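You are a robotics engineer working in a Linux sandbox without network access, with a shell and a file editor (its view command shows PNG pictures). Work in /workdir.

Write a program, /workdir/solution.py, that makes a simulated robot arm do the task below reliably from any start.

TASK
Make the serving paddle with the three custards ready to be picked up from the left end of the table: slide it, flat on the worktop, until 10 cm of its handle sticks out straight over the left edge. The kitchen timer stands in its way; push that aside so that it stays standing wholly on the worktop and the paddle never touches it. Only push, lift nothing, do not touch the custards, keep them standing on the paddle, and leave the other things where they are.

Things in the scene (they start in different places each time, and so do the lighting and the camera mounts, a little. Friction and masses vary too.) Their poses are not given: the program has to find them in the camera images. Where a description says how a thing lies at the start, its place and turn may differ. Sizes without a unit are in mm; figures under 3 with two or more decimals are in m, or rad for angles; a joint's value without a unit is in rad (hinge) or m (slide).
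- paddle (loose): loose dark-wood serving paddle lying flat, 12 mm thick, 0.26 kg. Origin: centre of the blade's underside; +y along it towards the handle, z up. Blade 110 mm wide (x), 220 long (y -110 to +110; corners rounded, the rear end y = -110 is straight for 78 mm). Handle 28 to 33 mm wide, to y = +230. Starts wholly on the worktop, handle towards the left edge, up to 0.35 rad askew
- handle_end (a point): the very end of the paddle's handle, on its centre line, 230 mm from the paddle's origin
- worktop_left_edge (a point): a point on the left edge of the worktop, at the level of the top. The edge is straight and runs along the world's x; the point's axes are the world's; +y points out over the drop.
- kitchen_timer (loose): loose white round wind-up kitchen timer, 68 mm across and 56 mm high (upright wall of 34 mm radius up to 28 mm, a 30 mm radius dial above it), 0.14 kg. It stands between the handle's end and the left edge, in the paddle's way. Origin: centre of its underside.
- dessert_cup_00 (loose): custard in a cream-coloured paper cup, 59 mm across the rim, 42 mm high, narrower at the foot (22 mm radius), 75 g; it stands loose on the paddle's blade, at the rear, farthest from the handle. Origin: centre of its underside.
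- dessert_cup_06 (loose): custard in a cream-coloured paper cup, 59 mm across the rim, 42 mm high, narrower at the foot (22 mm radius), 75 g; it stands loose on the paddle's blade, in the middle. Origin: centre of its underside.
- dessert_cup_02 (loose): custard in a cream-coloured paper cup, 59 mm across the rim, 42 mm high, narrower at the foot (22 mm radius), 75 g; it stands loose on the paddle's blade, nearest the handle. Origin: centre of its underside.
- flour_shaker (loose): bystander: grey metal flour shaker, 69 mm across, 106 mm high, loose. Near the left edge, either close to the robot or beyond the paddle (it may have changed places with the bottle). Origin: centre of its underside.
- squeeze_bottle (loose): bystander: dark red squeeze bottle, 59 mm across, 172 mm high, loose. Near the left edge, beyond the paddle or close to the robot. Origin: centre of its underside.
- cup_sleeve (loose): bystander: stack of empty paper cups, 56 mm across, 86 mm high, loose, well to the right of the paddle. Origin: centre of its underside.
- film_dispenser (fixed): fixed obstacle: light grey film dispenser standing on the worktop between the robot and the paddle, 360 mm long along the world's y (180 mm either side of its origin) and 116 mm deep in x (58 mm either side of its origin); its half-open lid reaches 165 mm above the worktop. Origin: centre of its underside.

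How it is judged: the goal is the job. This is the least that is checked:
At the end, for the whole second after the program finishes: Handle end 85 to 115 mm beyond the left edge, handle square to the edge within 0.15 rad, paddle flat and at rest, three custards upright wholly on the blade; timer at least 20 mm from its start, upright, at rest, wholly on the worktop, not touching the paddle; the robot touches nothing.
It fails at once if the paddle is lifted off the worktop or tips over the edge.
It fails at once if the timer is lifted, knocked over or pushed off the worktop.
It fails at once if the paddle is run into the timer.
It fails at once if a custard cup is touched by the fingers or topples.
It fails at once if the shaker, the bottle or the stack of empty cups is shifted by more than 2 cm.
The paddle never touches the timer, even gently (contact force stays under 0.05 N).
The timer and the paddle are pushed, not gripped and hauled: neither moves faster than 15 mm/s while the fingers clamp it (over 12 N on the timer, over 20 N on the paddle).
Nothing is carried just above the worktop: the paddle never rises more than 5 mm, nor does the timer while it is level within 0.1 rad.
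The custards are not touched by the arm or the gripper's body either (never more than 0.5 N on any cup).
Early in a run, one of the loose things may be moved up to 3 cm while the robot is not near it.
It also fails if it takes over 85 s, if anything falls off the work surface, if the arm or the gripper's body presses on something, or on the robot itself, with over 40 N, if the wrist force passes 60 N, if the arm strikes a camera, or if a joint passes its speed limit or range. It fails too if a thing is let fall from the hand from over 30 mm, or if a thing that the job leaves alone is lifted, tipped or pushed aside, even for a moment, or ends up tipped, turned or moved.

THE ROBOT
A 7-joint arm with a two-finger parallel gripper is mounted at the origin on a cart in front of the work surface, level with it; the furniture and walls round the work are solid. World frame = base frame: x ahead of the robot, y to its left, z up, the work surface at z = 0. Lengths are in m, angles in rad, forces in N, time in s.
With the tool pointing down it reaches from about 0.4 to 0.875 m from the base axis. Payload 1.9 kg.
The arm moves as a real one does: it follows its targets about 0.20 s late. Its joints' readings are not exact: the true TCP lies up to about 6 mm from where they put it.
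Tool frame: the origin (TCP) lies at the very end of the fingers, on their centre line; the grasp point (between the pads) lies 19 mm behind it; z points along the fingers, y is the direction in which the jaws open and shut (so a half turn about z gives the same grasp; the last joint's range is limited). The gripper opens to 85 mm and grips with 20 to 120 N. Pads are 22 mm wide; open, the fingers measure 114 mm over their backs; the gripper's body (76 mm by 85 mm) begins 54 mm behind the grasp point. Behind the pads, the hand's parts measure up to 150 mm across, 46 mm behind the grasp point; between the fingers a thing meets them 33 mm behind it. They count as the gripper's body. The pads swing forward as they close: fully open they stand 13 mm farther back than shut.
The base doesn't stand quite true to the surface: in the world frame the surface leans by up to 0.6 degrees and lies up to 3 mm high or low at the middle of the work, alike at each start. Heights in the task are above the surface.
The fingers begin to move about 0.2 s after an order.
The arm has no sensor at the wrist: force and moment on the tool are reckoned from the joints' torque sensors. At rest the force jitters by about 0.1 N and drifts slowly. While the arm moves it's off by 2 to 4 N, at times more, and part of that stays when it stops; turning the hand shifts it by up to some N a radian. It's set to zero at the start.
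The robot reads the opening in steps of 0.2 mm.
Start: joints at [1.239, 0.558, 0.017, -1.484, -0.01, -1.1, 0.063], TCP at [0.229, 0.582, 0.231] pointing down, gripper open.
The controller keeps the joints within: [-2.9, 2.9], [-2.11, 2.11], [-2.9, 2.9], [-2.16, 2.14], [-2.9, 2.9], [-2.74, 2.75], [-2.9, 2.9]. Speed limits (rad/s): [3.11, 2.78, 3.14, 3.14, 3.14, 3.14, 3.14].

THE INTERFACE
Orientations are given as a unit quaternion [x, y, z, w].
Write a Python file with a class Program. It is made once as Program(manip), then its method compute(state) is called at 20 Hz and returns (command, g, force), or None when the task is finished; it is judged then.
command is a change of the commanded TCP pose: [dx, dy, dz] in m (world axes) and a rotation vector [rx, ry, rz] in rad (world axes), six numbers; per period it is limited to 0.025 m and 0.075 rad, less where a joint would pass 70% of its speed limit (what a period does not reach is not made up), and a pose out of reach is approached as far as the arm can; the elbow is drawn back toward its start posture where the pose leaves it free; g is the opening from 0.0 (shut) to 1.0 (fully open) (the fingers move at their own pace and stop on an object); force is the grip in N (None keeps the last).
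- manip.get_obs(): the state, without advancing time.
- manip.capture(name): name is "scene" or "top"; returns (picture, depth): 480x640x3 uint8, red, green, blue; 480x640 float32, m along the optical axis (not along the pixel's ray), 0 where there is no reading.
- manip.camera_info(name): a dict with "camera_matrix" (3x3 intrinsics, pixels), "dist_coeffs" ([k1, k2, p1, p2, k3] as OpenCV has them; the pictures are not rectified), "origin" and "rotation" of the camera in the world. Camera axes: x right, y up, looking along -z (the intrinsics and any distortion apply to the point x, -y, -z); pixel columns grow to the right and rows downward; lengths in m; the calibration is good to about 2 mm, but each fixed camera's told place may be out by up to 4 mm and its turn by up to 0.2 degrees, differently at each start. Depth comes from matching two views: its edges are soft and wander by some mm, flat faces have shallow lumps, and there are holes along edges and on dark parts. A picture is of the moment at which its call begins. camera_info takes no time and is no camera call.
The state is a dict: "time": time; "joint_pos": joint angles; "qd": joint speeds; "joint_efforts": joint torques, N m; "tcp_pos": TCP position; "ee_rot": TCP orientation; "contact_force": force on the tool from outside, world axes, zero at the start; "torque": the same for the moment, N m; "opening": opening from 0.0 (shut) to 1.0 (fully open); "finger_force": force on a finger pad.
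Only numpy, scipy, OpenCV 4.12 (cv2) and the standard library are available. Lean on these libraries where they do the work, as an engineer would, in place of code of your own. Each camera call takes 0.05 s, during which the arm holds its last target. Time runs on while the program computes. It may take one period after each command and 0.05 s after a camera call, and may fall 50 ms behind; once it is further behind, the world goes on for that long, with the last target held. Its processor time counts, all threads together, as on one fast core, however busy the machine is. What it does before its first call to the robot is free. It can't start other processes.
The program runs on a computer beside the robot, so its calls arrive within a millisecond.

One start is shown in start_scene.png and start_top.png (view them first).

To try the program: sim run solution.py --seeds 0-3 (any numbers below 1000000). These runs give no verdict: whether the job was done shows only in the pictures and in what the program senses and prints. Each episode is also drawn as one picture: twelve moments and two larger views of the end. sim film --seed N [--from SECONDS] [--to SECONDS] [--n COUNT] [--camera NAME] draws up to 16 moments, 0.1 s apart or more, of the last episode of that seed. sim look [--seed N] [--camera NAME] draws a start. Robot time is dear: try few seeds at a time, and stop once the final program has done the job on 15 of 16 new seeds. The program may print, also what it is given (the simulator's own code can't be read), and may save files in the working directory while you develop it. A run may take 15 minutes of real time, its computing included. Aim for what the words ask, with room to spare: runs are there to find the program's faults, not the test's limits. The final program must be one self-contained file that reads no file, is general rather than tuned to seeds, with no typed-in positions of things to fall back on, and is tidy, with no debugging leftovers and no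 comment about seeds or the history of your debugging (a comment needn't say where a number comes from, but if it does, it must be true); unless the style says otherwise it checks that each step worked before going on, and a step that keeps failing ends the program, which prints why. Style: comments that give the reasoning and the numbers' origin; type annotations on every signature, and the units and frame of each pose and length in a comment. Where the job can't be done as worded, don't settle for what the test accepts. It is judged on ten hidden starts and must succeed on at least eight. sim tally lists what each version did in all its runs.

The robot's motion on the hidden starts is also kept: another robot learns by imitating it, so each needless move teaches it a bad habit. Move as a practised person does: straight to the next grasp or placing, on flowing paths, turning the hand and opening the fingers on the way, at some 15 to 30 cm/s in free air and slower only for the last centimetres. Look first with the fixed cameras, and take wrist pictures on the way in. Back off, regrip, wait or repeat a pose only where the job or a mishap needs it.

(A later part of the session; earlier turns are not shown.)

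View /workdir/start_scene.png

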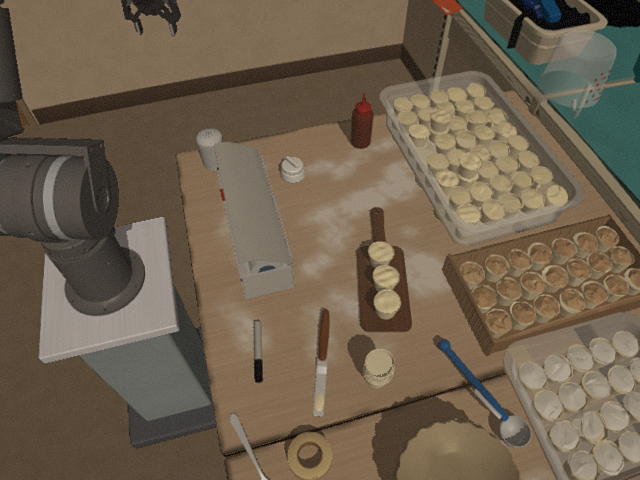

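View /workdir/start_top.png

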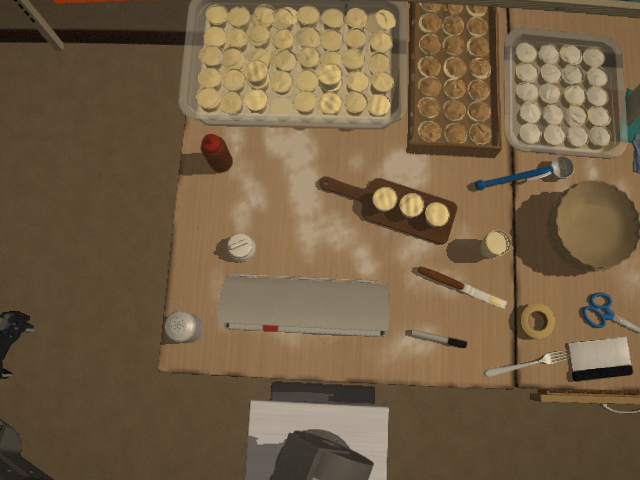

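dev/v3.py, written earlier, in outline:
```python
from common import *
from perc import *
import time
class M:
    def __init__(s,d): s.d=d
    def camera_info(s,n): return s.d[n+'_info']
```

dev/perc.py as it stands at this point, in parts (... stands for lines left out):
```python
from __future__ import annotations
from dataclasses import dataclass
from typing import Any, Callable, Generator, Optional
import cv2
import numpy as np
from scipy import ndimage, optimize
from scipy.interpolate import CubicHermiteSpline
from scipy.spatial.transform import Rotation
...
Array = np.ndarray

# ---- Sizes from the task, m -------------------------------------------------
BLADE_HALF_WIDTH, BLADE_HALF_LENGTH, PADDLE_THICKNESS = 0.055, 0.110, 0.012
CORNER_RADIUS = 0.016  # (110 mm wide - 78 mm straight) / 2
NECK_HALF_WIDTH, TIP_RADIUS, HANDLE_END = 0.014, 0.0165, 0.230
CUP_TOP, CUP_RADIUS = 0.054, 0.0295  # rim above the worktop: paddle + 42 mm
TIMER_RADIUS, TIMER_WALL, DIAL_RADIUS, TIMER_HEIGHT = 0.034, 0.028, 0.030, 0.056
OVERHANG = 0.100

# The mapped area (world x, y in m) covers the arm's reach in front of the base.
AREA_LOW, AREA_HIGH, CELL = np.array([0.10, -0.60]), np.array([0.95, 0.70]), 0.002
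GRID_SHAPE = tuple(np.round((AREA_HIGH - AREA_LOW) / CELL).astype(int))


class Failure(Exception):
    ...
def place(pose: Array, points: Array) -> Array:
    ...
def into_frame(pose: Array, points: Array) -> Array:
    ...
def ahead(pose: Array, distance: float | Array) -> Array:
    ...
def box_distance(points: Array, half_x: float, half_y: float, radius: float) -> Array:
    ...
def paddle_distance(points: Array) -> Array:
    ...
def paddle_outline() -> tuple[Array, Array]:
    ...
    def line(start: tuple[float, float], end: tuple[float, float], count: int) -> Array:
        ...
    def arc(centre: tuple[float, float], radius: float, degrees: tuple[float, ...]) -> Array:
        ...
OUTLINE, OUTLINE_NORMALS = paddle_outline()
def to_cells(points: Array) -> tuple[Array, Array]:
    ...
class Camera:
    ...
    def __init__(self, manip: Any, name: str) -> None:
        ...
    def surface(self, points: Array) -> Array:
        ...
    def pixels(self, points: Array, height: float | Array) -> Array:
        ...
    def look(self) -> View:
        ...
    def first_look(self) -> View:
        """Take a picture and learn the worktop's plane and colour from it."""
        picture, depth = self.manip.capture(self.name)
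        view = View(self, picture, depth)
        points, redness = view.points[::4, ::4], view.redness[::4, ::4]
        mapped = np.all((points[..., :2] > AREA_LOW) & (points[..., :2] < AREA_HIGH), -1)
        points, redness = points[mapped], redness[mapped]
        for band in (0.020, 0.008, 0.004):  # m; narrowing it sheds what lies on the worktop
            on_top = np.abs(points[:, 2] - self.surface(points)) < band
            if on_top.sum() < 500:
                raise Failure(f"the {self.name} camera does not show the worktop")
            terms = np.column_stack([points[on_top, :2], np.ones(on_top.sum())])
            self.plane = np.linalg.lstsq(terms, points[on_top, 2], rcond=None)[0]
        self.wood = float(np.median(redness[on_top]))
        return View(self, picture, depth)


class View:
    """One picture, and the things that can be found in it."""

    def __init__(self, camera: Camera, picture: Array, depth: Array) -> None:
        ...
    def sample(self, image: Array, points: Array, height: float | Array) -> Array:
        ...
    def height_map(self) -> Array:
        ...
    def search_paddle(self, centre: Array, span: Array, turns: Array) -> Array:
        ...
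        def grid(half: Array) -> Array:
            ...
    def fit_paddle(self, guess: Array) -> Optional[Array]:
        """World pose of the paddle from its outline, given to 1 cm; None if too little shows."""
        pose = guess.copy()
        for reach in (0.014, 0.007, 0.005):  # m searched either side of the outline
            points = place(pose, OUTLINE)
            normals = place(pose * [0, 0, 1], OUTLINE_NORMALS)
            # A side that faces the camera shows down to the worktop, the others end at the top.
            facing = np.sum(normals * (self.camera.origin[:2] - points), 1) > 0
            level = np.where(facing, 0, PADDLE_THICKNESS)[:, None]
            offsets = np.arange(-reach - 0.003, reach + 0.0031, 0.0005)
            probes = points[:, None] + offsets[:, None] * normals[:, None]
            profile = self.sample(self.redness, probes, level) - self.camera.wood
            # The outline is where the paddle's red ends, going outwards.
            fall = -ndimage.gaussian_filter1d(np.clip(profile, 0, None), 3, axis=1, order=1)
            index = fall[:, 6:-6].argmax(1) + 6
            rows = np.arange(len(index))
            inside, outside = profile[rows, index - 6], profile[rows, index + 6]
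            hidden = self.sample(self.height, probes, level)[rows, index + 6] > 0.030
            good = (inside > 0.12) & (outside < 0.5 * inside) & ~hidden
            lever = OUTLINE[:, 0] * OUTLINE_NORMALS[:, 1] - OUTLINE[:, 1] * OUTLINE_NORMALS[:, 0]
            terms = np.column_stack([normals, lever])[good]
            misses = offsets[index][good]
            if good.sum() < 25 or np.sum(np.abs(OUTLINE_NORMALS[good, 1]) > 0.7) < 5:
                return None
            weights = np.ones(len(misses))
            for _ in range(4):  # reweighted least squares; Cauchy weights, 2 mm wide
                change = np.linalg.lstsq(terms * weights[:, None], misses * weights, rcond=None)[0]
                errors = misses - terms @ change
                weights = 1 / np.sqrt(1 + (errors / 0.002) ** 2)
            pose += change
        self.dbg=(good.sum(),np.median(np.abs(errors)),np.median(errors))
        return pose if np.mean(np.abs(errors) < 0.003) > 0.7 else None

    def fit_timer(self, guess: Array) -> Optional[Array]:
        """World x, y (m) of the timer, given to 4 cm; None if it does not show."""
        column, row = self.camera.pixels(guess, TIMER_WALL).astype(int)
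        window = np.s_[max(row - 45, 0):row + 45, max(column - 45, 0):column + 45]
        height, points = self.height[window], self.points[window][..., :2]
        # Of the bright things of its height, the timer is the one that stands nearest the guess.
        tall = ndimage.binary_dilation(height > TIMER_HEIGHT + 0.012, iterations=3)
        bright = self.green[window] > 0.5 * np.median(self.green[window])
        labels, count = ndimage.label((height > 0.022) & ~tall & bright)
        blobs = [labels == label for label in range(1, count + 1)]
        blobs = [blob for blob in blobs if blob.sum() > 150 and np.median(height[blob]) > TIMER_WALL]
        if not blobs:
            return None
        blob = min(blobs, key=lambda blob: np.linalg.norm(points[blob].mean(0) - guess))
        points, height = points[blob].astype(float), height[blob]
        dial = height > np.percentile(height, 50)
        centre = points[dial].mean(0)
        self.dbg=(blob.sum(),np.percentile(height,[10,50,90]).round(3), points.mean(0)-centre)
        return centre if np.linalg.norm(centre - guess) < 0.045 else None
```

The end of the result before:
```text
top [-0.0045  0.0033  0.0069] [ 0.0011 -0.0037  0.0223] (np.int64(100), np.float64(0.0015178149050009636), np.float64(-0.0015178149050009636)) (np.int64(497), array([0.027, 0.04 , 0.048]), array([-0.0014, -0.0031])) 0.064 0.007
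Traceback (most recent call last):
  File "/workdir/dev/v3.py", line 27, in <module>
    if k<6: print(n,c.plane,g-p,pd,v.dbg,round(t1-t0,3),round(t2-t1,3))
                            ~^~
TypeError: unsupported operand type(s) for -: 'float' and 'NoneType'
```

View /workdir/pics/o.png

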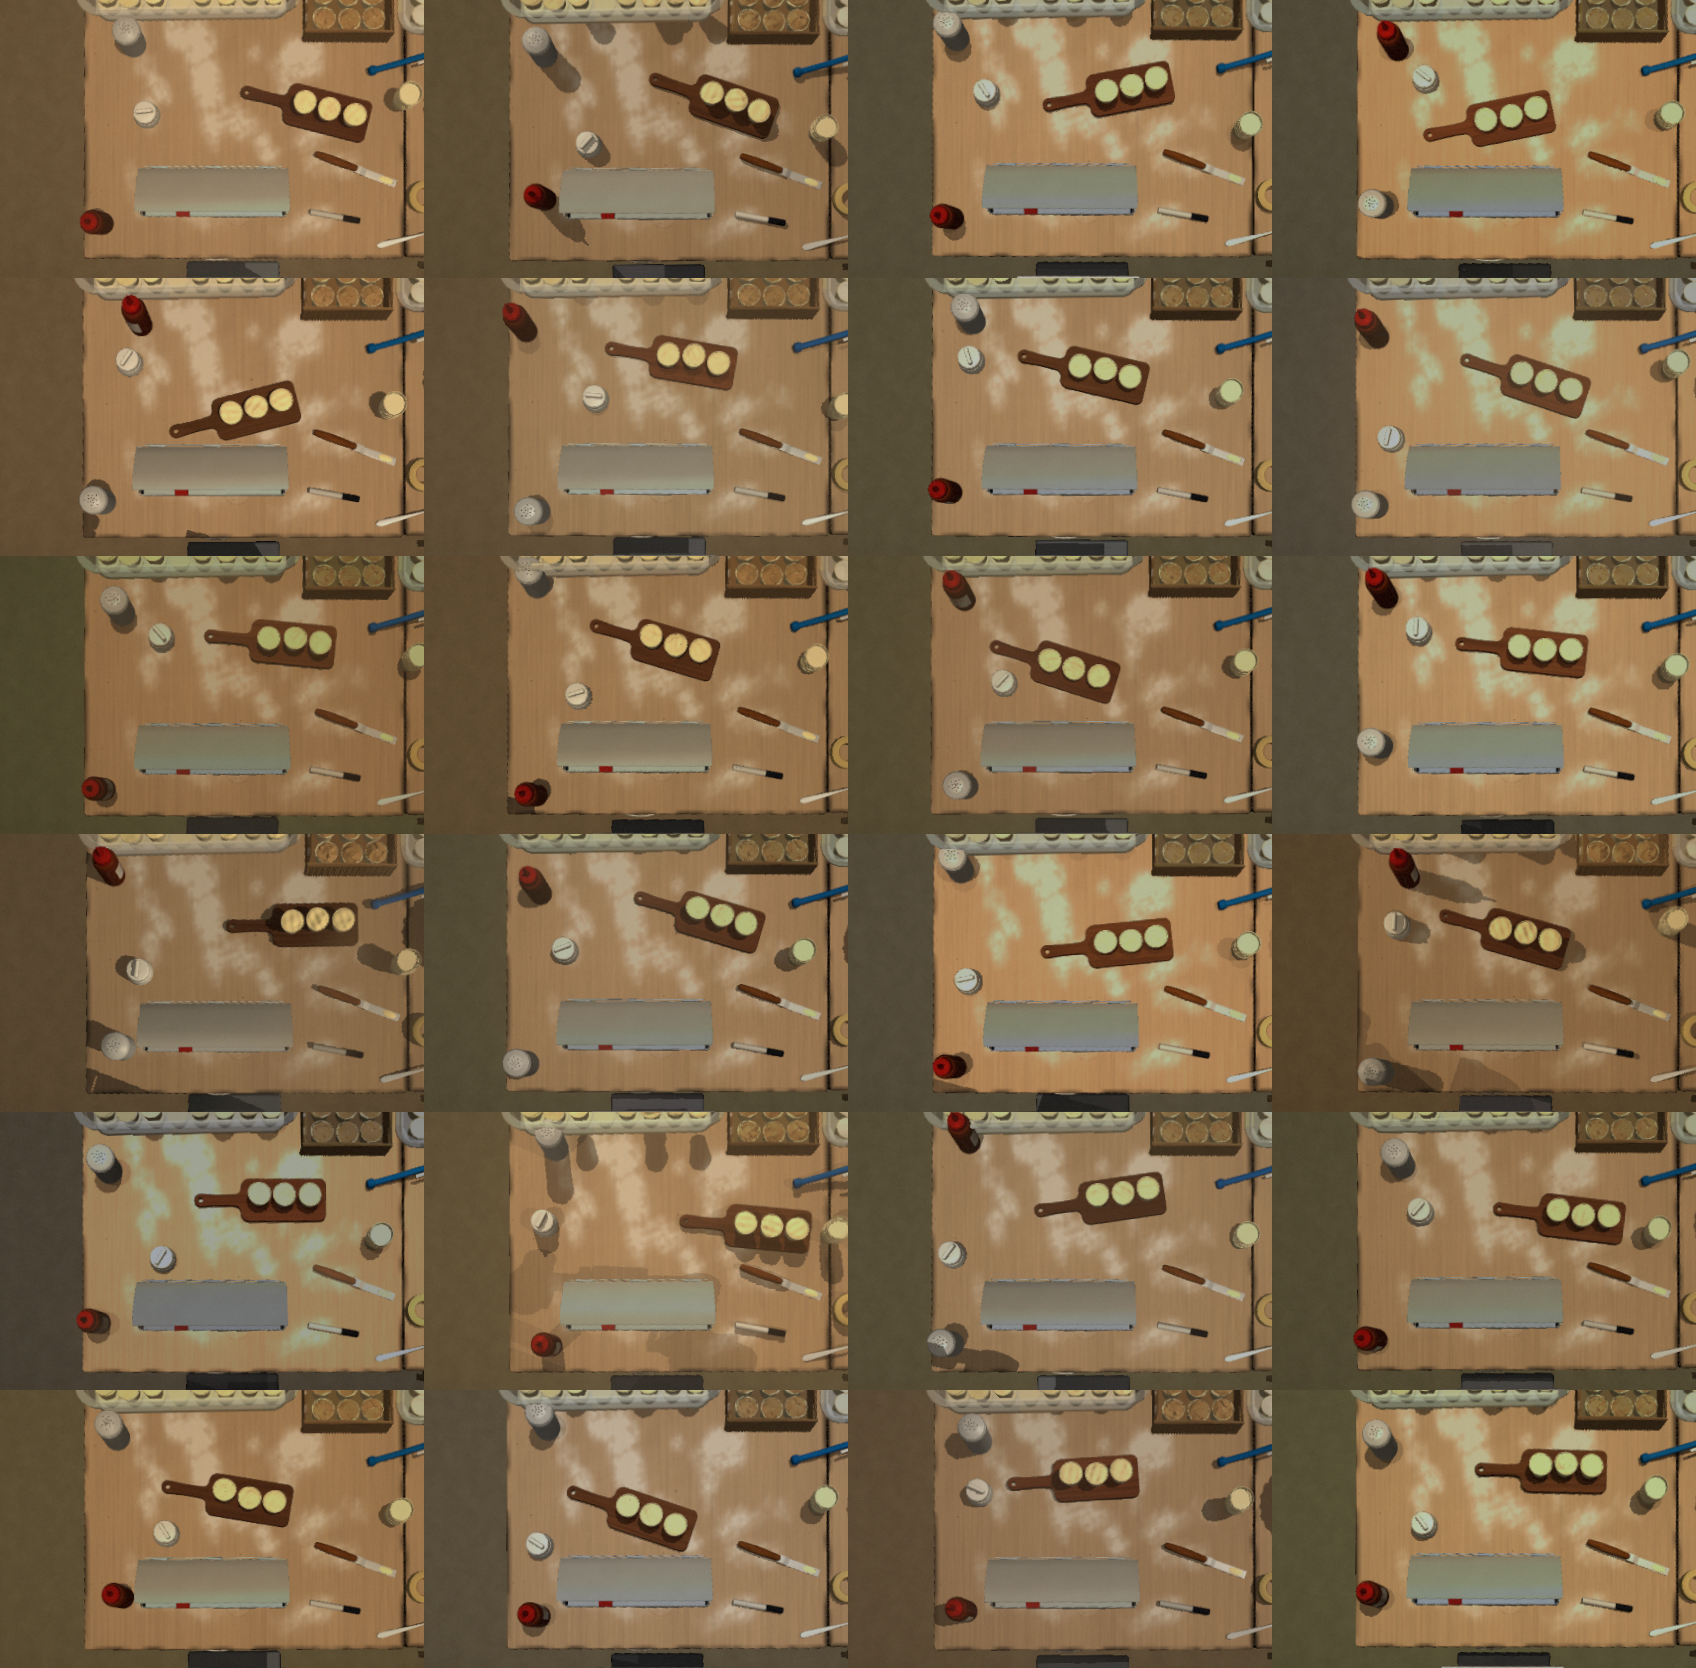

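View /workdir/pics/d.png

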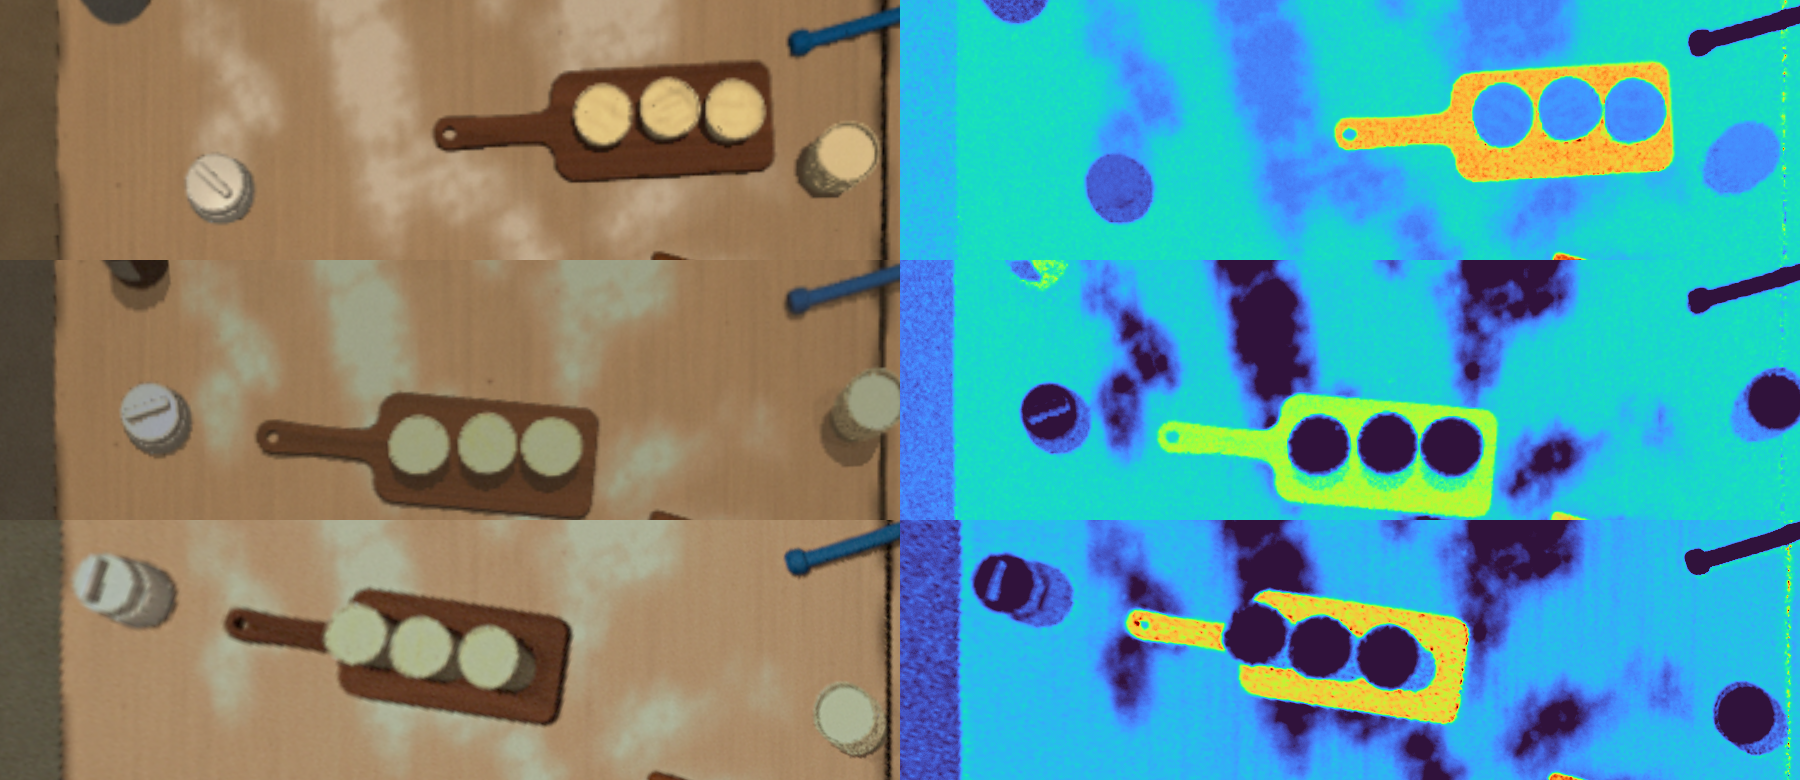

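```bash
cd /workdir; python3 - <<'E'
s=open('dev/perc.py').read()
s=s.replace("""            misses = offsets[index][good]
""","""            # A pixel astride the outline takes the brighter worktop's colour, so
            # the red ends about 1.7 mm inside it (the fits' median residual).
            misses = offsets[index][good] + 0.0017
""")
s=s.replace("np.median(errors))","np.median(errors),np.mean(np.abs(errors) < 0.003))")
open('dev/perc.py','w').write(s)
E
sed -i 's/g-p,pd,/np.array(pd),/' dev/v3.py; python3 dev/v3.py
```

```text
top [-0.0045  0.0033  0.0069] [100.       0.0003  -0.0003   1.    ] (np.int64(497), array([0.027, 0.04 , 0.048]), array([-0.0014, -0.0031])) 0.05 0.005
scene [-0.0006  0.004   0.0026] [99.      0.0008 -0.0008  0.9394] (np.int64(311), array([0.024, 0.036, 0.047]), array([0.0008, 0.0004])) 0.046 0.006
0 [ 0.6089 -0.2322  0.0571] [0.5397 0.213 ] dP [0.0009 0.0008 0.0009] dT [-0.0034 -0.01  ] z 0.004296453917916655 0.0022365223516633884 [-0.0045  0.0033] [-0.0006  0.004 ]
top [-0.0035  0.0085 -0.0008] [100.       0.0007   0.0002   1.    ] (np.int64(496), array([0.026, 0.038, 0.046]), array([ 0.0003, -0.0002])) 0.042 0.006
scene [-0.0023  0.0085  0.0024] [95.      0.0008 -0.0008  0.9368] (np.int64(227), array([0.025, 0.037, 0.045]), array([-0.0008, -0.0015])) 0.044 0.006
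1 [ 0.5907 -0.0816  0.3112] [0.5319 0.3339] dP [ 0.0043 -0.0029  0.002 ] dT [ 0.0116 -0.0123] z -0.002793363582155998 0.0010504686932757891 [-0.0035  0.0085] [-0.0023  0.0085]
top [-0.0034  0.0061  0.0006] [100.       0.0003   0.0001   1.    ] (np.int64(479), array([0.025, 0.039, 0.05 ]), array([-0.    , -0.0028])) 0.041 0.005
scene [-0.0055  0.0089  0.0088] [98.      0.0005 -0.0003  0.949 ] (np.int64(315), array([0.025, 0.038, 0.047]), array([ 0.0002, -0.0009])) 0.044 0.006
2 [ 0.6146 -0.2017 -0.3423] [0.5432 0.2605] dP [-0.0054  0.0011  0.0007] dT [-0.0078 -0.0082] z -0.0013923394197215891 0.005606125888607622 [-0.0034  0.0061] [-0.0055  0.0089]
top [-0.0014  0.0076  0.0108] [100.       0.0003  -0.0003   0.99  ] (np.int64(520), array([0.026, 0.042, 0.052]), array([ 0.0002, -0.0006])) 0.04 0.009
scene [-0.0019  0.0112 -0.0004] [99.      0.0007 -0.0007  0.9293] (np.int64(359), array([0.026, 0.039, 0.048]), array([-0.0001, -0.0011])) 0.034 0.004
3 [ 0.5922 -0.0671 -0.286 ] [0.5869 0.2318] dP [-0.002   0.0058  0.0013] dT [-0.0011  0.0026] z 0.01005651567294882 -0.0015137585096005853 [-0.0014  0.0076] [-0.0019  0.0112]
top [-0.0042  0.0057  0.0058] [100.       0.0008  -0.0008   0.98  ] (np.int64(458), array([0.028, 0.041, 0.051]), array([-0.0011, -0.0019])) 0.033 0.004
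scene [-0.0031  0.006   0.0002] [99.      0.0013 -0.0013  0.9697] (np.int64(327), array([0.026, 0.04 , 0.049]), array([ 0.0001, -0.0017])) 0.036 0.004
4 [ 0.5918 -0.0222 -0.1519] [0.6503 0.2931] dP [0.0041 0.003  0.0057] dT [ 0.0037 -0.0025] z 0.0033924368112223935 -0.0015733394860149577 [-0.0042  0.0057] [-0.0031  0.006 ]
top [-0.0049  0.0053 -0.0021] [100.       0.0007   0.0001   1.    ] (np.int64(560), array([0.026, 0.04 , 0.051]), array([-0.0004,  0.0003])) 0.037 0.004
scene [-0.0044  0.0055  0.0066] [100.       0.0008  -0.0008   0.87  ] (np.int64(294), array([0.025, 0.037, 0.047]), array([-0.0011, -0.0012])) 0.034 0.004
5 [ 0.61   -0.0871 -0.297 ] [0.5045 0.3154] dP [-0.      0.0004  0.0054] dT [ 0.0017 -0.0122] z -0.004927861293412378 0.004035027282195545 [-0.0049  0.0053] [-0.0044  0.0055]
6 [ 0.535  -0.0557 -0.0857] [0.5675 0.2739] dP [-0.0001 -0.0001 -0.0007] dT [ 0.0022 -0.0126] z 0.006159278496751689 0.00708966330916626 [-0.0017  0.0047] [-0.0033  0.007 ]
7 [ 0.5405  0.0092 -0.1901] [0.4878 0.3199] dP [-0.0036  0.0017 -0.0037] dT [-0.0045 -0.0106] z -0.002644021753468197 -0.0005202294053115184 [0.0018 0.0075] [-0.0034  0.0078]
8 [ 0.5812 -0.2504 -0.2495] [0.5716 0.2185] dP [-0.0002  0.005   0.0034] dT [-0.0036 -0.004 ] z -0.011276890052359052 0.0012292732768887777 [0.0022 0.0061] [-0.0026  0.0073]
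9 [ 0.5951 -0.2032 -0.3308] [0.493  0.1727] dP [0.0012 0.0013 0.0028] dT [ 0.0019 -0.0063] z -0.0016115948576132066 -0.0011081759454452049 [-0.004   0.0042] [-0.0039  0.0058]
10 [ 0.6395 -0.1326  0.1909] [0.6282 0.2349] dP [-0.0082  0.0018  0.0052] dT [-0.0163 -0.0022] z -0.00152618911022855 0.00693517760316066 [-0.001   0.0048] [-0.0012  0.012 ]
11 [ 0.5647 -0.0205  0.2005] [0.6639 0.1936] dP [0.0032 0.0025 0.0045] dT [-0.0068 -0.001 ] z -0.006965730147643797 0.0015693444345826965 [-0.0021  0.0056] [-0.0007  0.0049]
12 [ 0.5277 -0.0648  0.2528] [0.6456 0.2582] dP [-0.0024 -0.0021  0.0029] dT [ 0.0013 -0.0141] z -0.0052413649027013304 0.009921064805473374 [-0.0034  0.0056] [-0.0016  0.0095]
13 [ 0.6489 -0.0984 -0.169 ] [0.5532 0.15  ] dP [-0.0004  0.0022 -0.    ] dT [-0.0024 -0.0017] z 0.009394130424355763 0.0014220486408115002 [-0.0003  0.0076] [-0.0019  0.0074]
14 [ 0.6177 -0.0666 -0.2286] [0.6536 0.2714] dP [ 0.0025 -0.0013  0.003 ] dT [-0.005  -0.0023] z 0.0020960272677590184 -0.0024938779960797528 [-0.0005  0.0078] [-0.0021  0.0055]
15 [ 0.5916 -0.1102 -0.3167] [0.449  0.2832] dP [-0.0002 -0.0023 -0.0046] dT [ 0.0061 -0.0088] z -0.002114072176694015 0.0033478317024497137 [-0.0042  0.0072] [-0.0024  0.0095]
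16 [ 0.6416 -0.1598 -0.0947] [0.6531 0.1778] dP [0.0043 0.0006 0.0034] dT [ 0.0022 -0.0045] z 0.004809695763020779 0.0014764570174314326 [-0.0019  0.0067] [-0.0041  0.0059]
17 [ 0.6251 -0.0523 -0.2915] [0.5041 0.1906] dP [ 0.0024 -0.0075 -0.004 ] dT [-0.0028 -0.0058] z 0.0057124290593939964 0.005825961881884613 [-0.0041  0.0098] [-0.0012  0.0083]
18 [ 0.5673  0.0094 -0.3056] [0.5361 0.1876] dP [-0.0034 -0.0029  0.0007] dT [-0.0066 -0.0041] z 0.011032896430253562 -0.0018488600433192606 [-0.0028  0.0092] [-0.0056  0.0059]
19 [ 0.6189 -0.1062 -0.1062] [0.671  0.2117] dP [ 0.0047  0.0058 -0.0018] dT [0.0026 0.0007] z 0.0025820045561458184 0.0026492144075063832 [-0.0012  0.0025] [-0.002   0.0091]
20 [ 0.6351 -0.2177  0.0161] [0.5086 0.2326] dP [ 0.0007  0.0026 -0.0012] dT [ 0.0057 -0.0066] z 0.0001668922247781879 0.0018881267765010889 [-0.0043  0.0032] [-0.0005  0.0059]
21 [ 0.6423 -0.1686 -0.2916] [0.5597 0.2289] dP [-0.003  -0.0003  0.0051] dT [-0.0004 -0.007 ] z 0.0025826547292669704 0.007280209920041373 [-0.0012  0.008 ] [-0.0008  0.0094]
22 [ 0.5866 -0.1301  0.1053] [0.4849 0.2761] dP [-0.0021  0.0033  0.0003] dT [0.0009 0.0011] z 0.004713324749025735 0.0017670595543357462 [-0.0041  0.0072] [-0.0061  0.0066]
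23 [ 0.5989 -0.0575 -0.275 ] [0.625  0.2664] dP [-0.0016  0.0033  0.0042] dT [-0.004   0.0051] z 0.0014503690638708526 0.0024374239794431518 [-0.0017  0.0067] [-0.0017  0.009 ]
24 [ 0.6388 -0.1345  0.0037] [0.4883 0.1747] dP [ 0.0048 -0.0046 -0.    ] dT [ 0.0004 -0.0084] z 0.00941529087889237 -0.005092293212685974 [-0.0041  0.0087] [-0.0026  0.0035]
25 [ 0.5666 -0.2909 -0.0942] [0.5749 0.2807] dP [ 0.0019 -0.0029 -0.0009] dT [ 0.003  -0.0053] z 0.00729199619931762 -0.0029395216261647416 [-0.0046  0.0049] [-0.0025  0.0056]
26 [ 0.6449 -0.1114  0.1444] [0.4986 0.3217] dP [0.0023 0.0022 0.0081] dT [-0.0017 -0.0075] z 0.005874313018978004 9.842793723625638e-05 [-0.004   0.0077] [-0.0034  0.0079]
27 [ 0.5922 -0.2031 -0.1221] [0.6044 0.2108] dP [-0.0003  0.0059 -0.0016] dT [-0.0039  0.0023] z 0.0036957656451226764 -0.004523749499631295 [-0.0038  0.0032] [-0.0032  0.0063]
28 [ 0.5837 -0.047  -0.1611] [0.4985 0.1636] dP [ 0.0083 -0.0066 -0.0021] dT [ 0.0019 -0.0102] z 0.004863722579942163 0.005734563595004056 [-0.0058  0.0075] [-0.0022  0.007 ]
29 [ 0.5345  0.0079 -0.3247] [0.4656 0.2917] dP [-0.001  -0.0003 -0.0028] dT [-0.0007 -0.0031] z 0.004841132293604063 -0.0001335397258494242 [-0.0041  0.0074] [-0.0076  0.0082]
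30 [ 0.6423 -0.0442  0.0643] [0.6052 0.2529] dP [ 0.0057  0.0038 -0.0008] dT [ 0.0026 -0.0015] z -0.004240253580749588 0.0016356994570510645 [-0.0019  0.0058] [-0.0021  0.0062]
31 [ 0.6581 -0.1578 -0.0214] [0.516  0.1976] dP [-0.0075 -0.0018  0.0021] dT [-0.0113 -0.0122] z 0.0032754918653278495 0.011380572454869974 [0.0011 0.0087] [-0.0041  0.0077]
```

View /workdir/pics/o.png

View /workdir/pics/d.png

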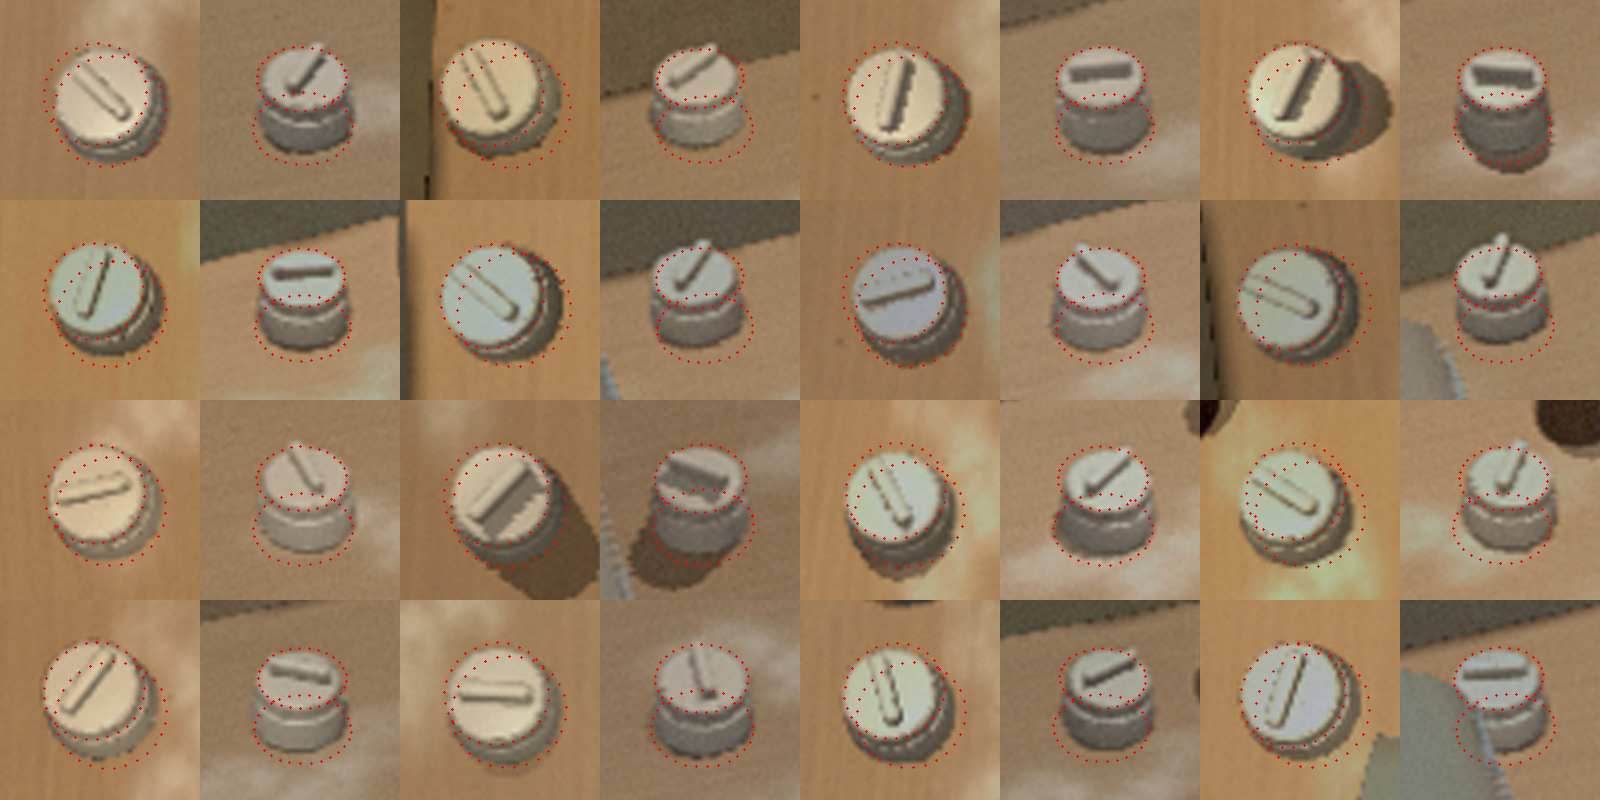

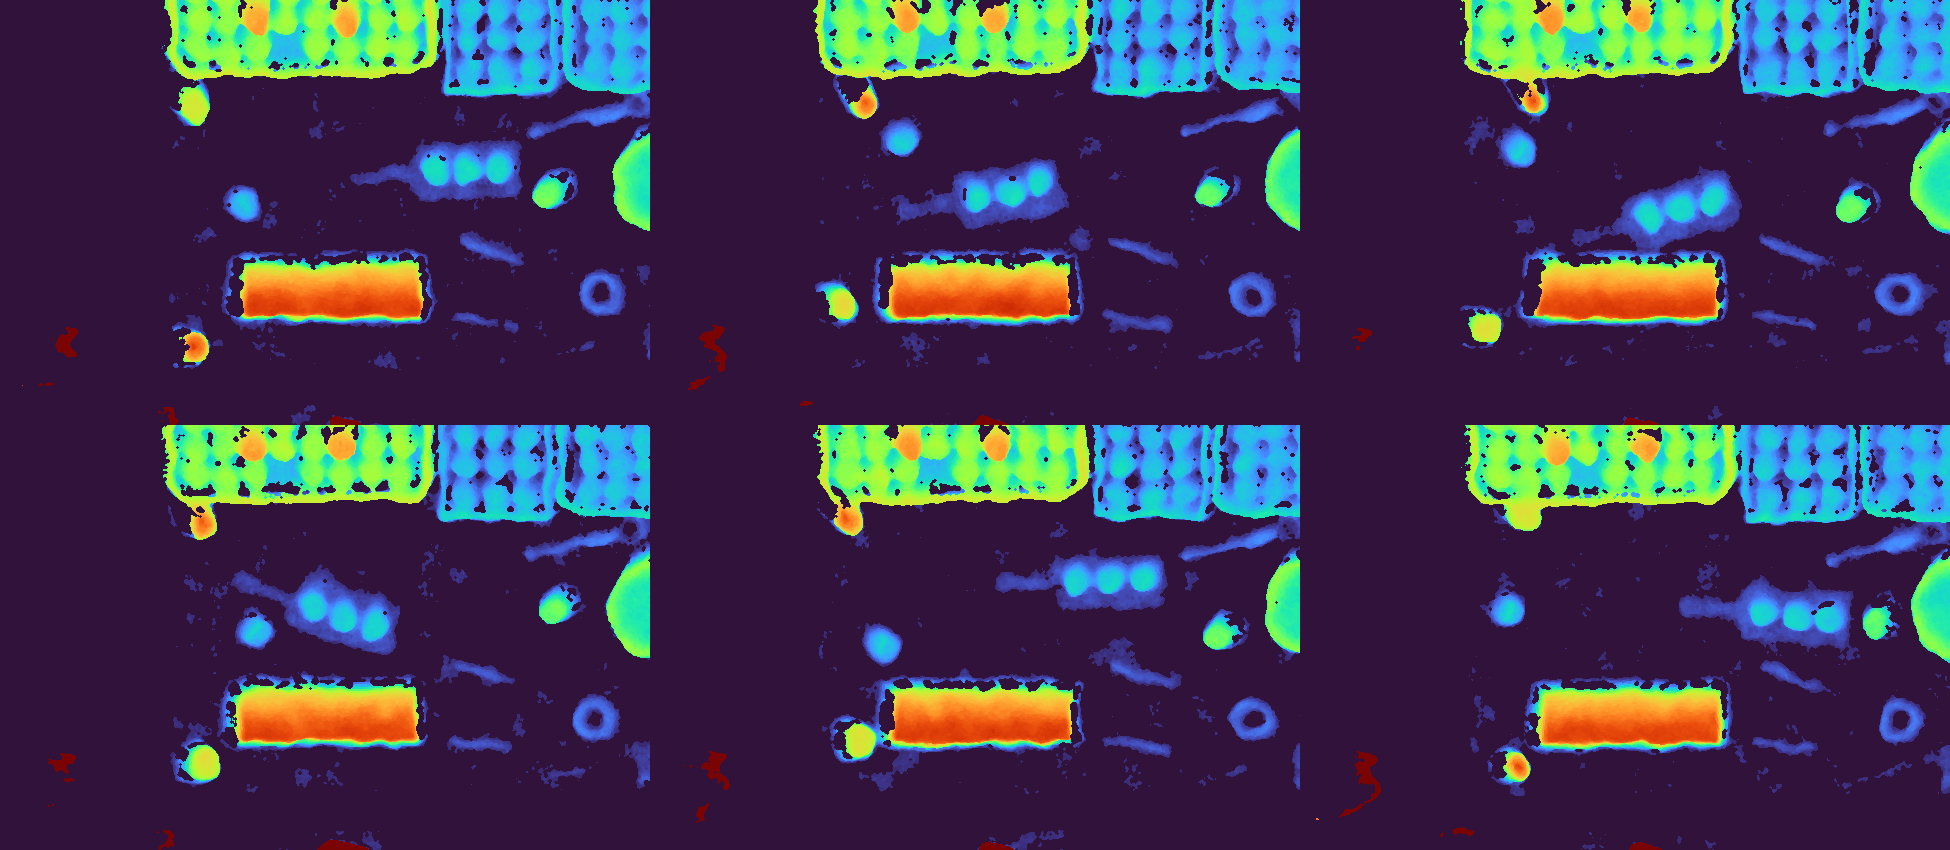

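```bash
cd /workdir; python3 - <<'E'
s=open('dev/perc.py').read()
s=s.replace("""        self.wood = float(np.median(redness[on_top]))
""","""        self.wood = float(np.median(redness[on_top]))
        # The worktop is within 3 mm of z = 0 at its middle, yet reads up to 11 mm
        # off: the rest is an error of the depth's scale, and is taken out.
        level = np.mean(self.surface(points[on_top]))
        scale = self.origin[2] / (self.origin[2] - level)
        self.rays *= np.float32(scale)
        self.plane[2] += (scale - 1) * (self.surface(self.origin) - self.origin[2])
""")
open('dev/perc.py','w').write(s)
E
cat > dev/v4.py <<'E'
from v3 import *
D=load();o=[]
tot={}
for k,d in enumerate(D):
    c=Camera(M(d),'top'); v=c.first_look()
    ys=np.arange(.35,.42,.0005)
    g=np.stack(np.meshgrid(np.arange(.40,.72,.002),ys,indexing='ij'),-1)
    im=v.sample(d['top'][0][0].astype(np.float32),g,0.); pr=np.median(im,0)
    hh=v.sample(v.height,g,0.)
    on=np.mean(np.abs(hh)<.01,0); off=np.mean(hh<-.3,0)
    if k<16:
        cv=np.zeros((260,420,3),np.uint8); cv[200:]=cv2.resize(im[...,::-1].astype(np.uint8),(420,60))
        for ch,col in enumerate([(0,0,255),(0,255,0),(255,100,0)]): cv2.polylines(cv,[np.c_[np.arange(len(ys))*3,200-pr[:,ch]].astype(np.int32)],0,col)
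        for q in(on,off): cv2.polylines(cv,[np.c_[np.arange(len(ys))*3,199-q*190].astype(np.int32)],0,(200,200,200))
        o.append(cv)
cv2.imwrite('/workdir/pics/o.png',np.vstack([np.hstack(o[i:i+4]) for i in range(0,16,4)]))
E
python3 dev/v4.py
```

View /workdir/pics/o.png

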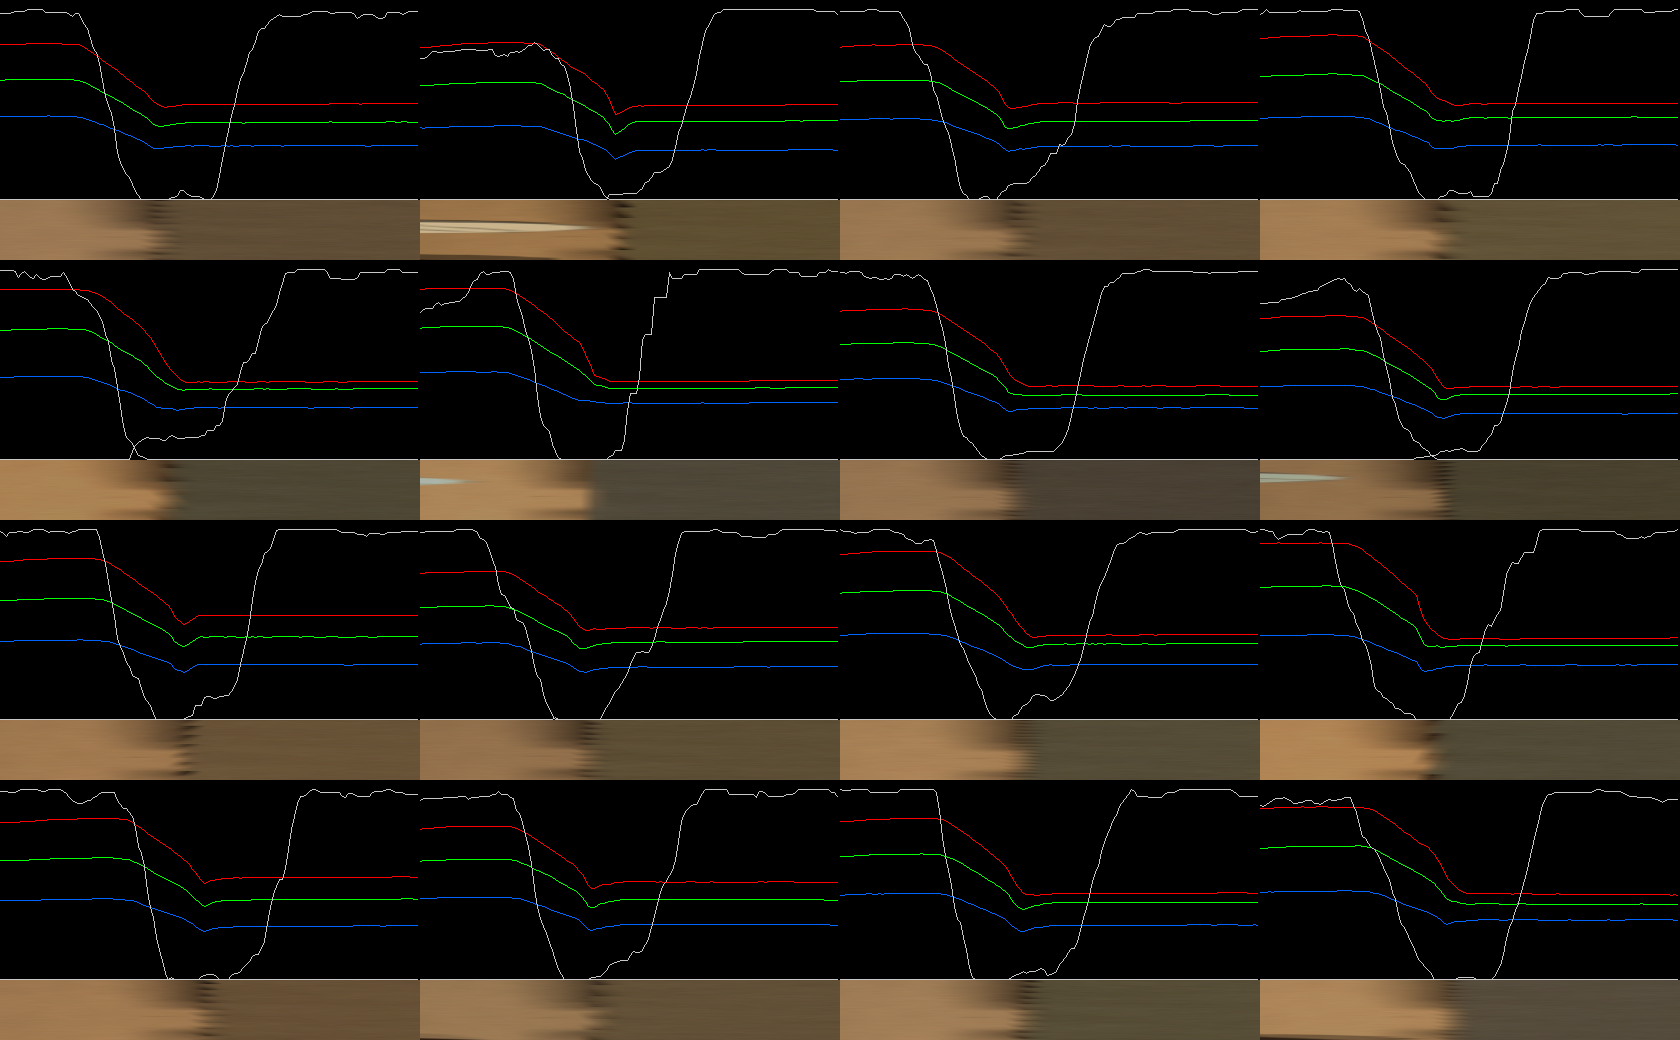

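```bash
cd /workdir; python3 - <<'E'
s=open('dev/perc.py').read()
i=s.index("    def fit_timer")
s=s[:i]+'''    def fit_timer(self, guess: Array) -> Optional[Array]:
        """World x, y (m) of the timer, within 4 cm of the guess; None if it does not show."""
        step, cells = 0.0015, 60
        grid = np.moveaxis(np.mgrid[-cells:cells + 1, -cells:cells + 1], 0, -1) * step
        radius = np.linalg.norm(grid, axis=-1)
        core = np.s_[cells - 27:cells + 28, cells - 27:cells + 28]  # holds either circle
        outward = grid[core] / np.maximum(radius[core], step)[..., None]
        to_camera = self.camera.origin[:2] - guess
        near_side = outward @ to_camera > 0.3 * np.linalg.norm(to_camera)

        def rim_contrast(size: float, height: float, shown: Array | bool) -> Array:
            """Mean contrast across a level circle, for every place of its centre."""
            ring = np.exp(-0.5 * ((radius[core] - size) / step) ** 2) * shown
            shade = np.log(self.sample(self.green, grid + guess, height))
            redness = self.sample(self.redness, grid + guess, height)
            tensor = np.zeros(shade.shape + (3,), np.float32)
            for image in (shade, 3 * redness):  # redness varies less, but ignores shadows
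                gx, gy = np.gradient(image)
                tensor += np.dstack([gx * gx, gy * gy, 2 * gx * gy])
            # Only the edges' direction counts, so that no strong shadow outweighs a faint rim.
            tensor /= tensor[..., :1] + tensor[..., 1:2] + 0.04 ** 2
            nx, ny = outward[..., 0], outward[..., 1]
            template = np.dstack([nx * nx - 0.5, ny * ny - 0.5, nx * ny]) * ring[..., None] / ring.sum()
            return cv2.matchTemplate(tensor, template.astype(np.float32), cv2.TM_CCORR)

        # The depth is blurred by some mm, so it only says where a thing of the
        # timer's height stands; the rims of the dial and the foot fix the centre.
        height = np.nan_to_num(self.sample(self.height, grid + guess, DIAL_TOP))
        fitting = ((height > TIMER_WALL) & (height < TIMER_HEIGHT + 0.010)).astype(np.float32)
        disc = (radius[core] < 0.7 * DIAL_RADIUS).astype(np.float32)
        standing = cv2.matchTemplate(fitting, disc / disc.sum(), cv2.TM_CCORR)
        score = rim_contrast(DIAL_RADIUS, DIAL_TOP, True) + 0.5 * rim_contrast(TIMER_RADIUS, 0, near_side)
        _, best, _, (column, row) = cv2.minMaxLoc(score * (standing > 0.6))
        self.dbg=(best,standing[row,column])
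        return guess + grid[row + 27, column + 27] if best > 0.1 else None

    def left_edge(self, paddle: Array) -> float:
        """World y (m) of the worktop's left edge, where the paddle (world pose) will cross it."""
        xs = paddle[0] + np.arange(-0.15, 0.15, 0.002)
        ys = np.arange(paddle[1], AREA_HIGH[1], 0.0005)
        grid = np.stack(np.meshgrid(xs, ys, indexing="ij"), -1)
        height = self.sample(self.height, grid, 0)
        # The depth has a hole along the edge, between the worktop and the floor.
        floor = np.mean(height < -0.2, 0) > 0.5
        if not floor.any():
            raise Failure("the worktop's left edge does not show")
        beyond = int(floor.argmax())
        within = np.flatnonzero(np.mean(height[:, :beyond] > -0.01, 0) > 0.5)[-1]
        # Stretches of the rim are stained dark; the clean ones end in a sharp step.
        profile = np.percentile(self.sample(self.green, grid, 0), 85, axis=0)
        slope = ndimage.gaussian_filter1d(profile, 2, order=1)
        self.dbg=(ys[within],ys[beyond],(ys[within]+ys[beyond])/2)
        return float(ys[within + slope[within:beyond].argmin()])
'''
s=s.replace("OVERHANG = 0.100","OVERHANG = 0.100\nDIAL_TOP = 0.046")
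open('dev/perc.py','w').write(s)
E
cat > dev/v5.py <<'E'
from v3 import *
import perc
D=load();o=[];S=[];E=[]
for k,d in enumerate(D):
    m=M(d); R=[]
    for n in('top','scene'):
        c=Camera(m,n); v=c.first_look()
        p=v.fit_paddle(v.search_paddle(np.array([.6,0]),np.array([.25,.4]),np.arange(-.48,.49,.04)))
        if n=='top':
            H=v.height_map()
            lab,cnt=ndimage.label(H>0.02)
            for i,s in enumerate(ndimage.find_objects(lab)):
                b=lab==i+1; a=b.sum()*4; h=np.percentile(H[b],90); ctr=np.array(ndimage.center_of_mass(b))*CELL+AREA_LOW
                if 2000<a<5000 and .04<h<.065 and ctr[1]>p[1]: tg=ctr
        sc=[]
        for z in np.arange(.038,.055,.002):
            perc.DIAL_TOP=z; v.fit_timer(tg); sc.append(v.dbg[0])
        S.append(sc); perc.DIAL_TOP=.046
        t0=time.time();t=v.fit_timer(tg+[.02,-.02]);td=v.dbg;t0=time.time()-t0
        e=v.left_edge(p)
        R.append((p,t,e,td,v.dbg[2]-e))
        if k<16:
            im=cv2.resize(d[n][0][0][...,::-1],None,fx=4,fy=4,interpolation=cv2.INTER_CUBIC)
            a=np.linspace(0,6.28,30); ci=np.c_[np.cos(a),np.sin(a)]
            for r,z in((.034,0),(.03,.046)):
                for q in c.pixels(t+r*ci,z): cv2.circle(im,tuple((q*4+1.5).round().astype(int).tolist()),1,(0,0,255),-1)
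            u,w=(c.pixels(t,.025)*4).astype(int); o.append(im[w-100:w+100,u-100:u+100])
    a,b=R; dp=(b[0]-a[0])[:2]
    print(k,'dP',dp,'dT-dP',b[1]-a[1]-dp,np.array([a[3],b[3]]).ravel(),'edge',np.array([a[2],b[2]-a[2]-dp[1],a[4],b[4]]),round(t0,3))
S=np.array(S);print(S[::2].mean(0),S[1::2].mean(0))
cv2.imwrite('/workdir/pics/o.png',np.vstack([np.hstack(o[i:i+8]) for i in range(0,32,8)]))
E
python3 dev/v5.py
```

```text
0 dP [0.0003 0.0022] dT-dP [-0.0003 -0.0037] [0.4733 0.9819 0.3328 0.89  ] edge [ 0.3761 -0.0025  0.0025  0.0023] 0.01
1 dP [ 0.0051 -0.0033] dT-dP [-0.0006 -0.0057] [0.4761 0.9278 0.3391 0.6617] edge [ 0.3826  0.021   0.0025 -0.0175] 0.01
2 dP [-0.0036  0.0035] dT-dP [-0.0009 -0.002 ] [0.4747 0.9951 0.4597 0.8998] edge [ 0.3781  0.0015 -0.0003  0.0068] 0.015
3 dP [-0.0053  0.0037] dT-dP [-0.0022 -0.0067] [0.4551 0.9836 0.4074 0.9984] edge [ 0.3791 -0.0025  0.0022  0.003 ] 0.013
4 dP [0.0025 0.0015] dT-dP [-0.004 -0.003] [0.4687 0.9442 0.4234 1.    ] edge [ 0.3773 -0.0005  0.004   0.0048] 0.01
5 dP [0.0022 0.0021] dT-dP [-0.0037 -0.0036] [0.4993 0.9622 0.4035 0.7898] edge [ 0.3777  0.0115 -0.0002 -0.0062] 0.013
6 dP [0.     0.0042] dT-dP [-0.     -0.0042] [0.4945 0.9803 0.362  0.977 ] edge [ 0.3782 -0.0015  0.0007 -0.0005] 0.014
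7 dP [-0.0032  0.0004] dT-dP [ 0.0017 -0.0049] [0.5051 0.9951 0.3531 0.6371] edge [ 0.3796  0.01    0.0015 -0.0063] 0.014
8 dP [0.0026 0.0026] dT-dP [-0.0026 -0.0026] [0.4184 0.9754 0.282  0.9573] edge [0.3795 0.0025 0.001  0.0035] 0.01
9 dP [0.0012 0.0001] dT-dP [-0.0027 -0.0046] [0.457  1.     0.346  0.9885] edge [0.377  0.001  0.     0.0015] 0.01
10 dP [-0.0059  0.0041] dT-dP [-0.0016 -0.0056] [0.4943 0.9573 0.406  0.9984] edge [ 0.3796 -0.001   0.0003  0.0062] 0.011
11 dP [0.0053 0.0028] dT-dP [-0.0008 -0.0028] [0.4161 0.9967 0.3479 0.8818] edge [ 0.3777 -0.0025 -0.0008  0.0017] 0.01
12 dP [0.0011 0.0006] dT-dP [-0.0026 -0.0081] [0.3988 0.9803 0.3522 1.    ] edge [ 0.3836 -0.003   0.0012  0.0043] 0.01
13 dP [-0.0029  0.0026] dT-dP [-0.0016 -0.0026] [0.4706 0.9803 0.3112 0.9918] edge [ 0.3781 -0.      0.003   0.0017] 0.01
14 dP [ 0.0012 -0.0032] dT-dP [-0.0012 -0.0058] [0.4506 0.9688 0.3599 0.9557] edge [ 0.3799 -0.0015  0.      0.005 ] 0.011
15 dP [ 0.001  -0.0015] dT-dP [ 0.0005 -0.0075] [0.4501 0.9622 0.3519 0.9984] edge [ 0.3815 -0.0015  0.001   0.0035] 0.011
16 dP [0.0033 0.0017] dT-dP [ 0.0012 -0.0017] [0.4799 1.     0.3789 0.9458] edge [ 0.3801  0.0045  0.0005 -0.0002] 0.015
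17 dP [ 0.002  -0.0052] dT-dP [-0.002  -0.0023] [0.4289 0.931  0.3476 0.9836] edge [0.3812 0.     0.0018 0.0025] 0.014
18 dP [-0.0065 -0.0049] dT-dP [-0.0025 -0.0086] [0.4417 0.9852 0.3074 0.9688] edge [ 0.3822 -0.001   0.0018  0.0018] 0.014
19 dP [0.0044 0.0065] dT-dP [ 0.0001 -0.0035] [0.5093 0.9507 0.3836 0.9852] edge [ 0.3757 -0.002  -0.0023  0.0053] 0.011
20 dP [0.0009 0.003 ] dT-dP [-0.0009 -0.0045] [0.4135 0.9852 0.3115 0.867 ] edge [ 0.3753 -0.0005 -0.0012  0.0055] 0.011
21 dP [-0.0018  0.0027] dT-dP [-0.0027 -0.0072] [0.4559 0.8916 0.3668 0.9376] edge [ 0.3841 -0.      0.0005  0.004 ] 0.013
22 dP [-0.0029  0.0046] dT-dP [-0.0001 -0.0061] [0.5075 0.9639 0.4094 1.    ] edge [ 0.3774 -0.0035  0.0007  0.0015] 0.014
23 dP [-0.0017  0.0037] dT-dP [-0.0043 -0.0067] [0.4308 0.9672 0.362  1.    ] edge [ 0.3765 -0.001   0.      0.003 ] 0.015
24 dP [ 0.0003 -0.0064] dT-dP [ 0.0012 -0.0071] [0.5016 0.9754 0.4164 0.9754] edge [ 0.3842 -0.002  -0.0008  0.0052] 0.015
25 dP [-0.001  -0.0034] dT-dP [ 0.0025 -0.0041] [0.4272 0.9688 0.3782 0.67  ] edge [ 0.3778 -0.0005  0.0012  0.0037] 0.014
26 dP [0.0003 0.0019] dT-dP [-0.0033 -0.0079] [0.4727 1.     0.3726 0.7997] edge [ 0.3809 -0.0015  0.0007  0.003 ] 0.015
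27 dP [-0.0026  0.004 ] dT-dP [-0.0004 -0.007 ] [0.4749 1.     0.3505 0.8227] edge [ 0.3774 -0.0025  0.004   0.0035] 0.014
28 dP [ 0.0082 -0.0041] dT-dP [-0.0007 -0.0034] [0.4567 0.9984 0.3551 0.9737] edge [ 0.3793  0.0005 -0.0005  0.0063] 0.014
29 dP [-0.0023 -0.0014] dT-dP [ 0.0008 -0.0016] [0.5023 0.9803 0.336  0.9179] edge [0.3832 0.     0.0013 0.0005] 0.015
30 dP [0.0074 0.0042] dT-dP [ 0.0001 -0.0072] [0.4038 0.9491 0.2949 1.    ] edge [0.3748 0.0005 0.     0.0038] 0.013
31 dP [-0.0049  0.0022] dT-dP [-0.0026 -0.0052] [0.482  0.9918 0.3909 0.9245] edge [ 0.381  -0.0035 -0.0013  0.0087] 0.014
[0.5112 0.5015 0.4906 0.4773 0.461  0.4457 0.4301 0.4142 0.4002] [0.4968 0.4789 0.4451 0.4035 0.3635 0.3392 0.3289 0.3224 0.3175]
```

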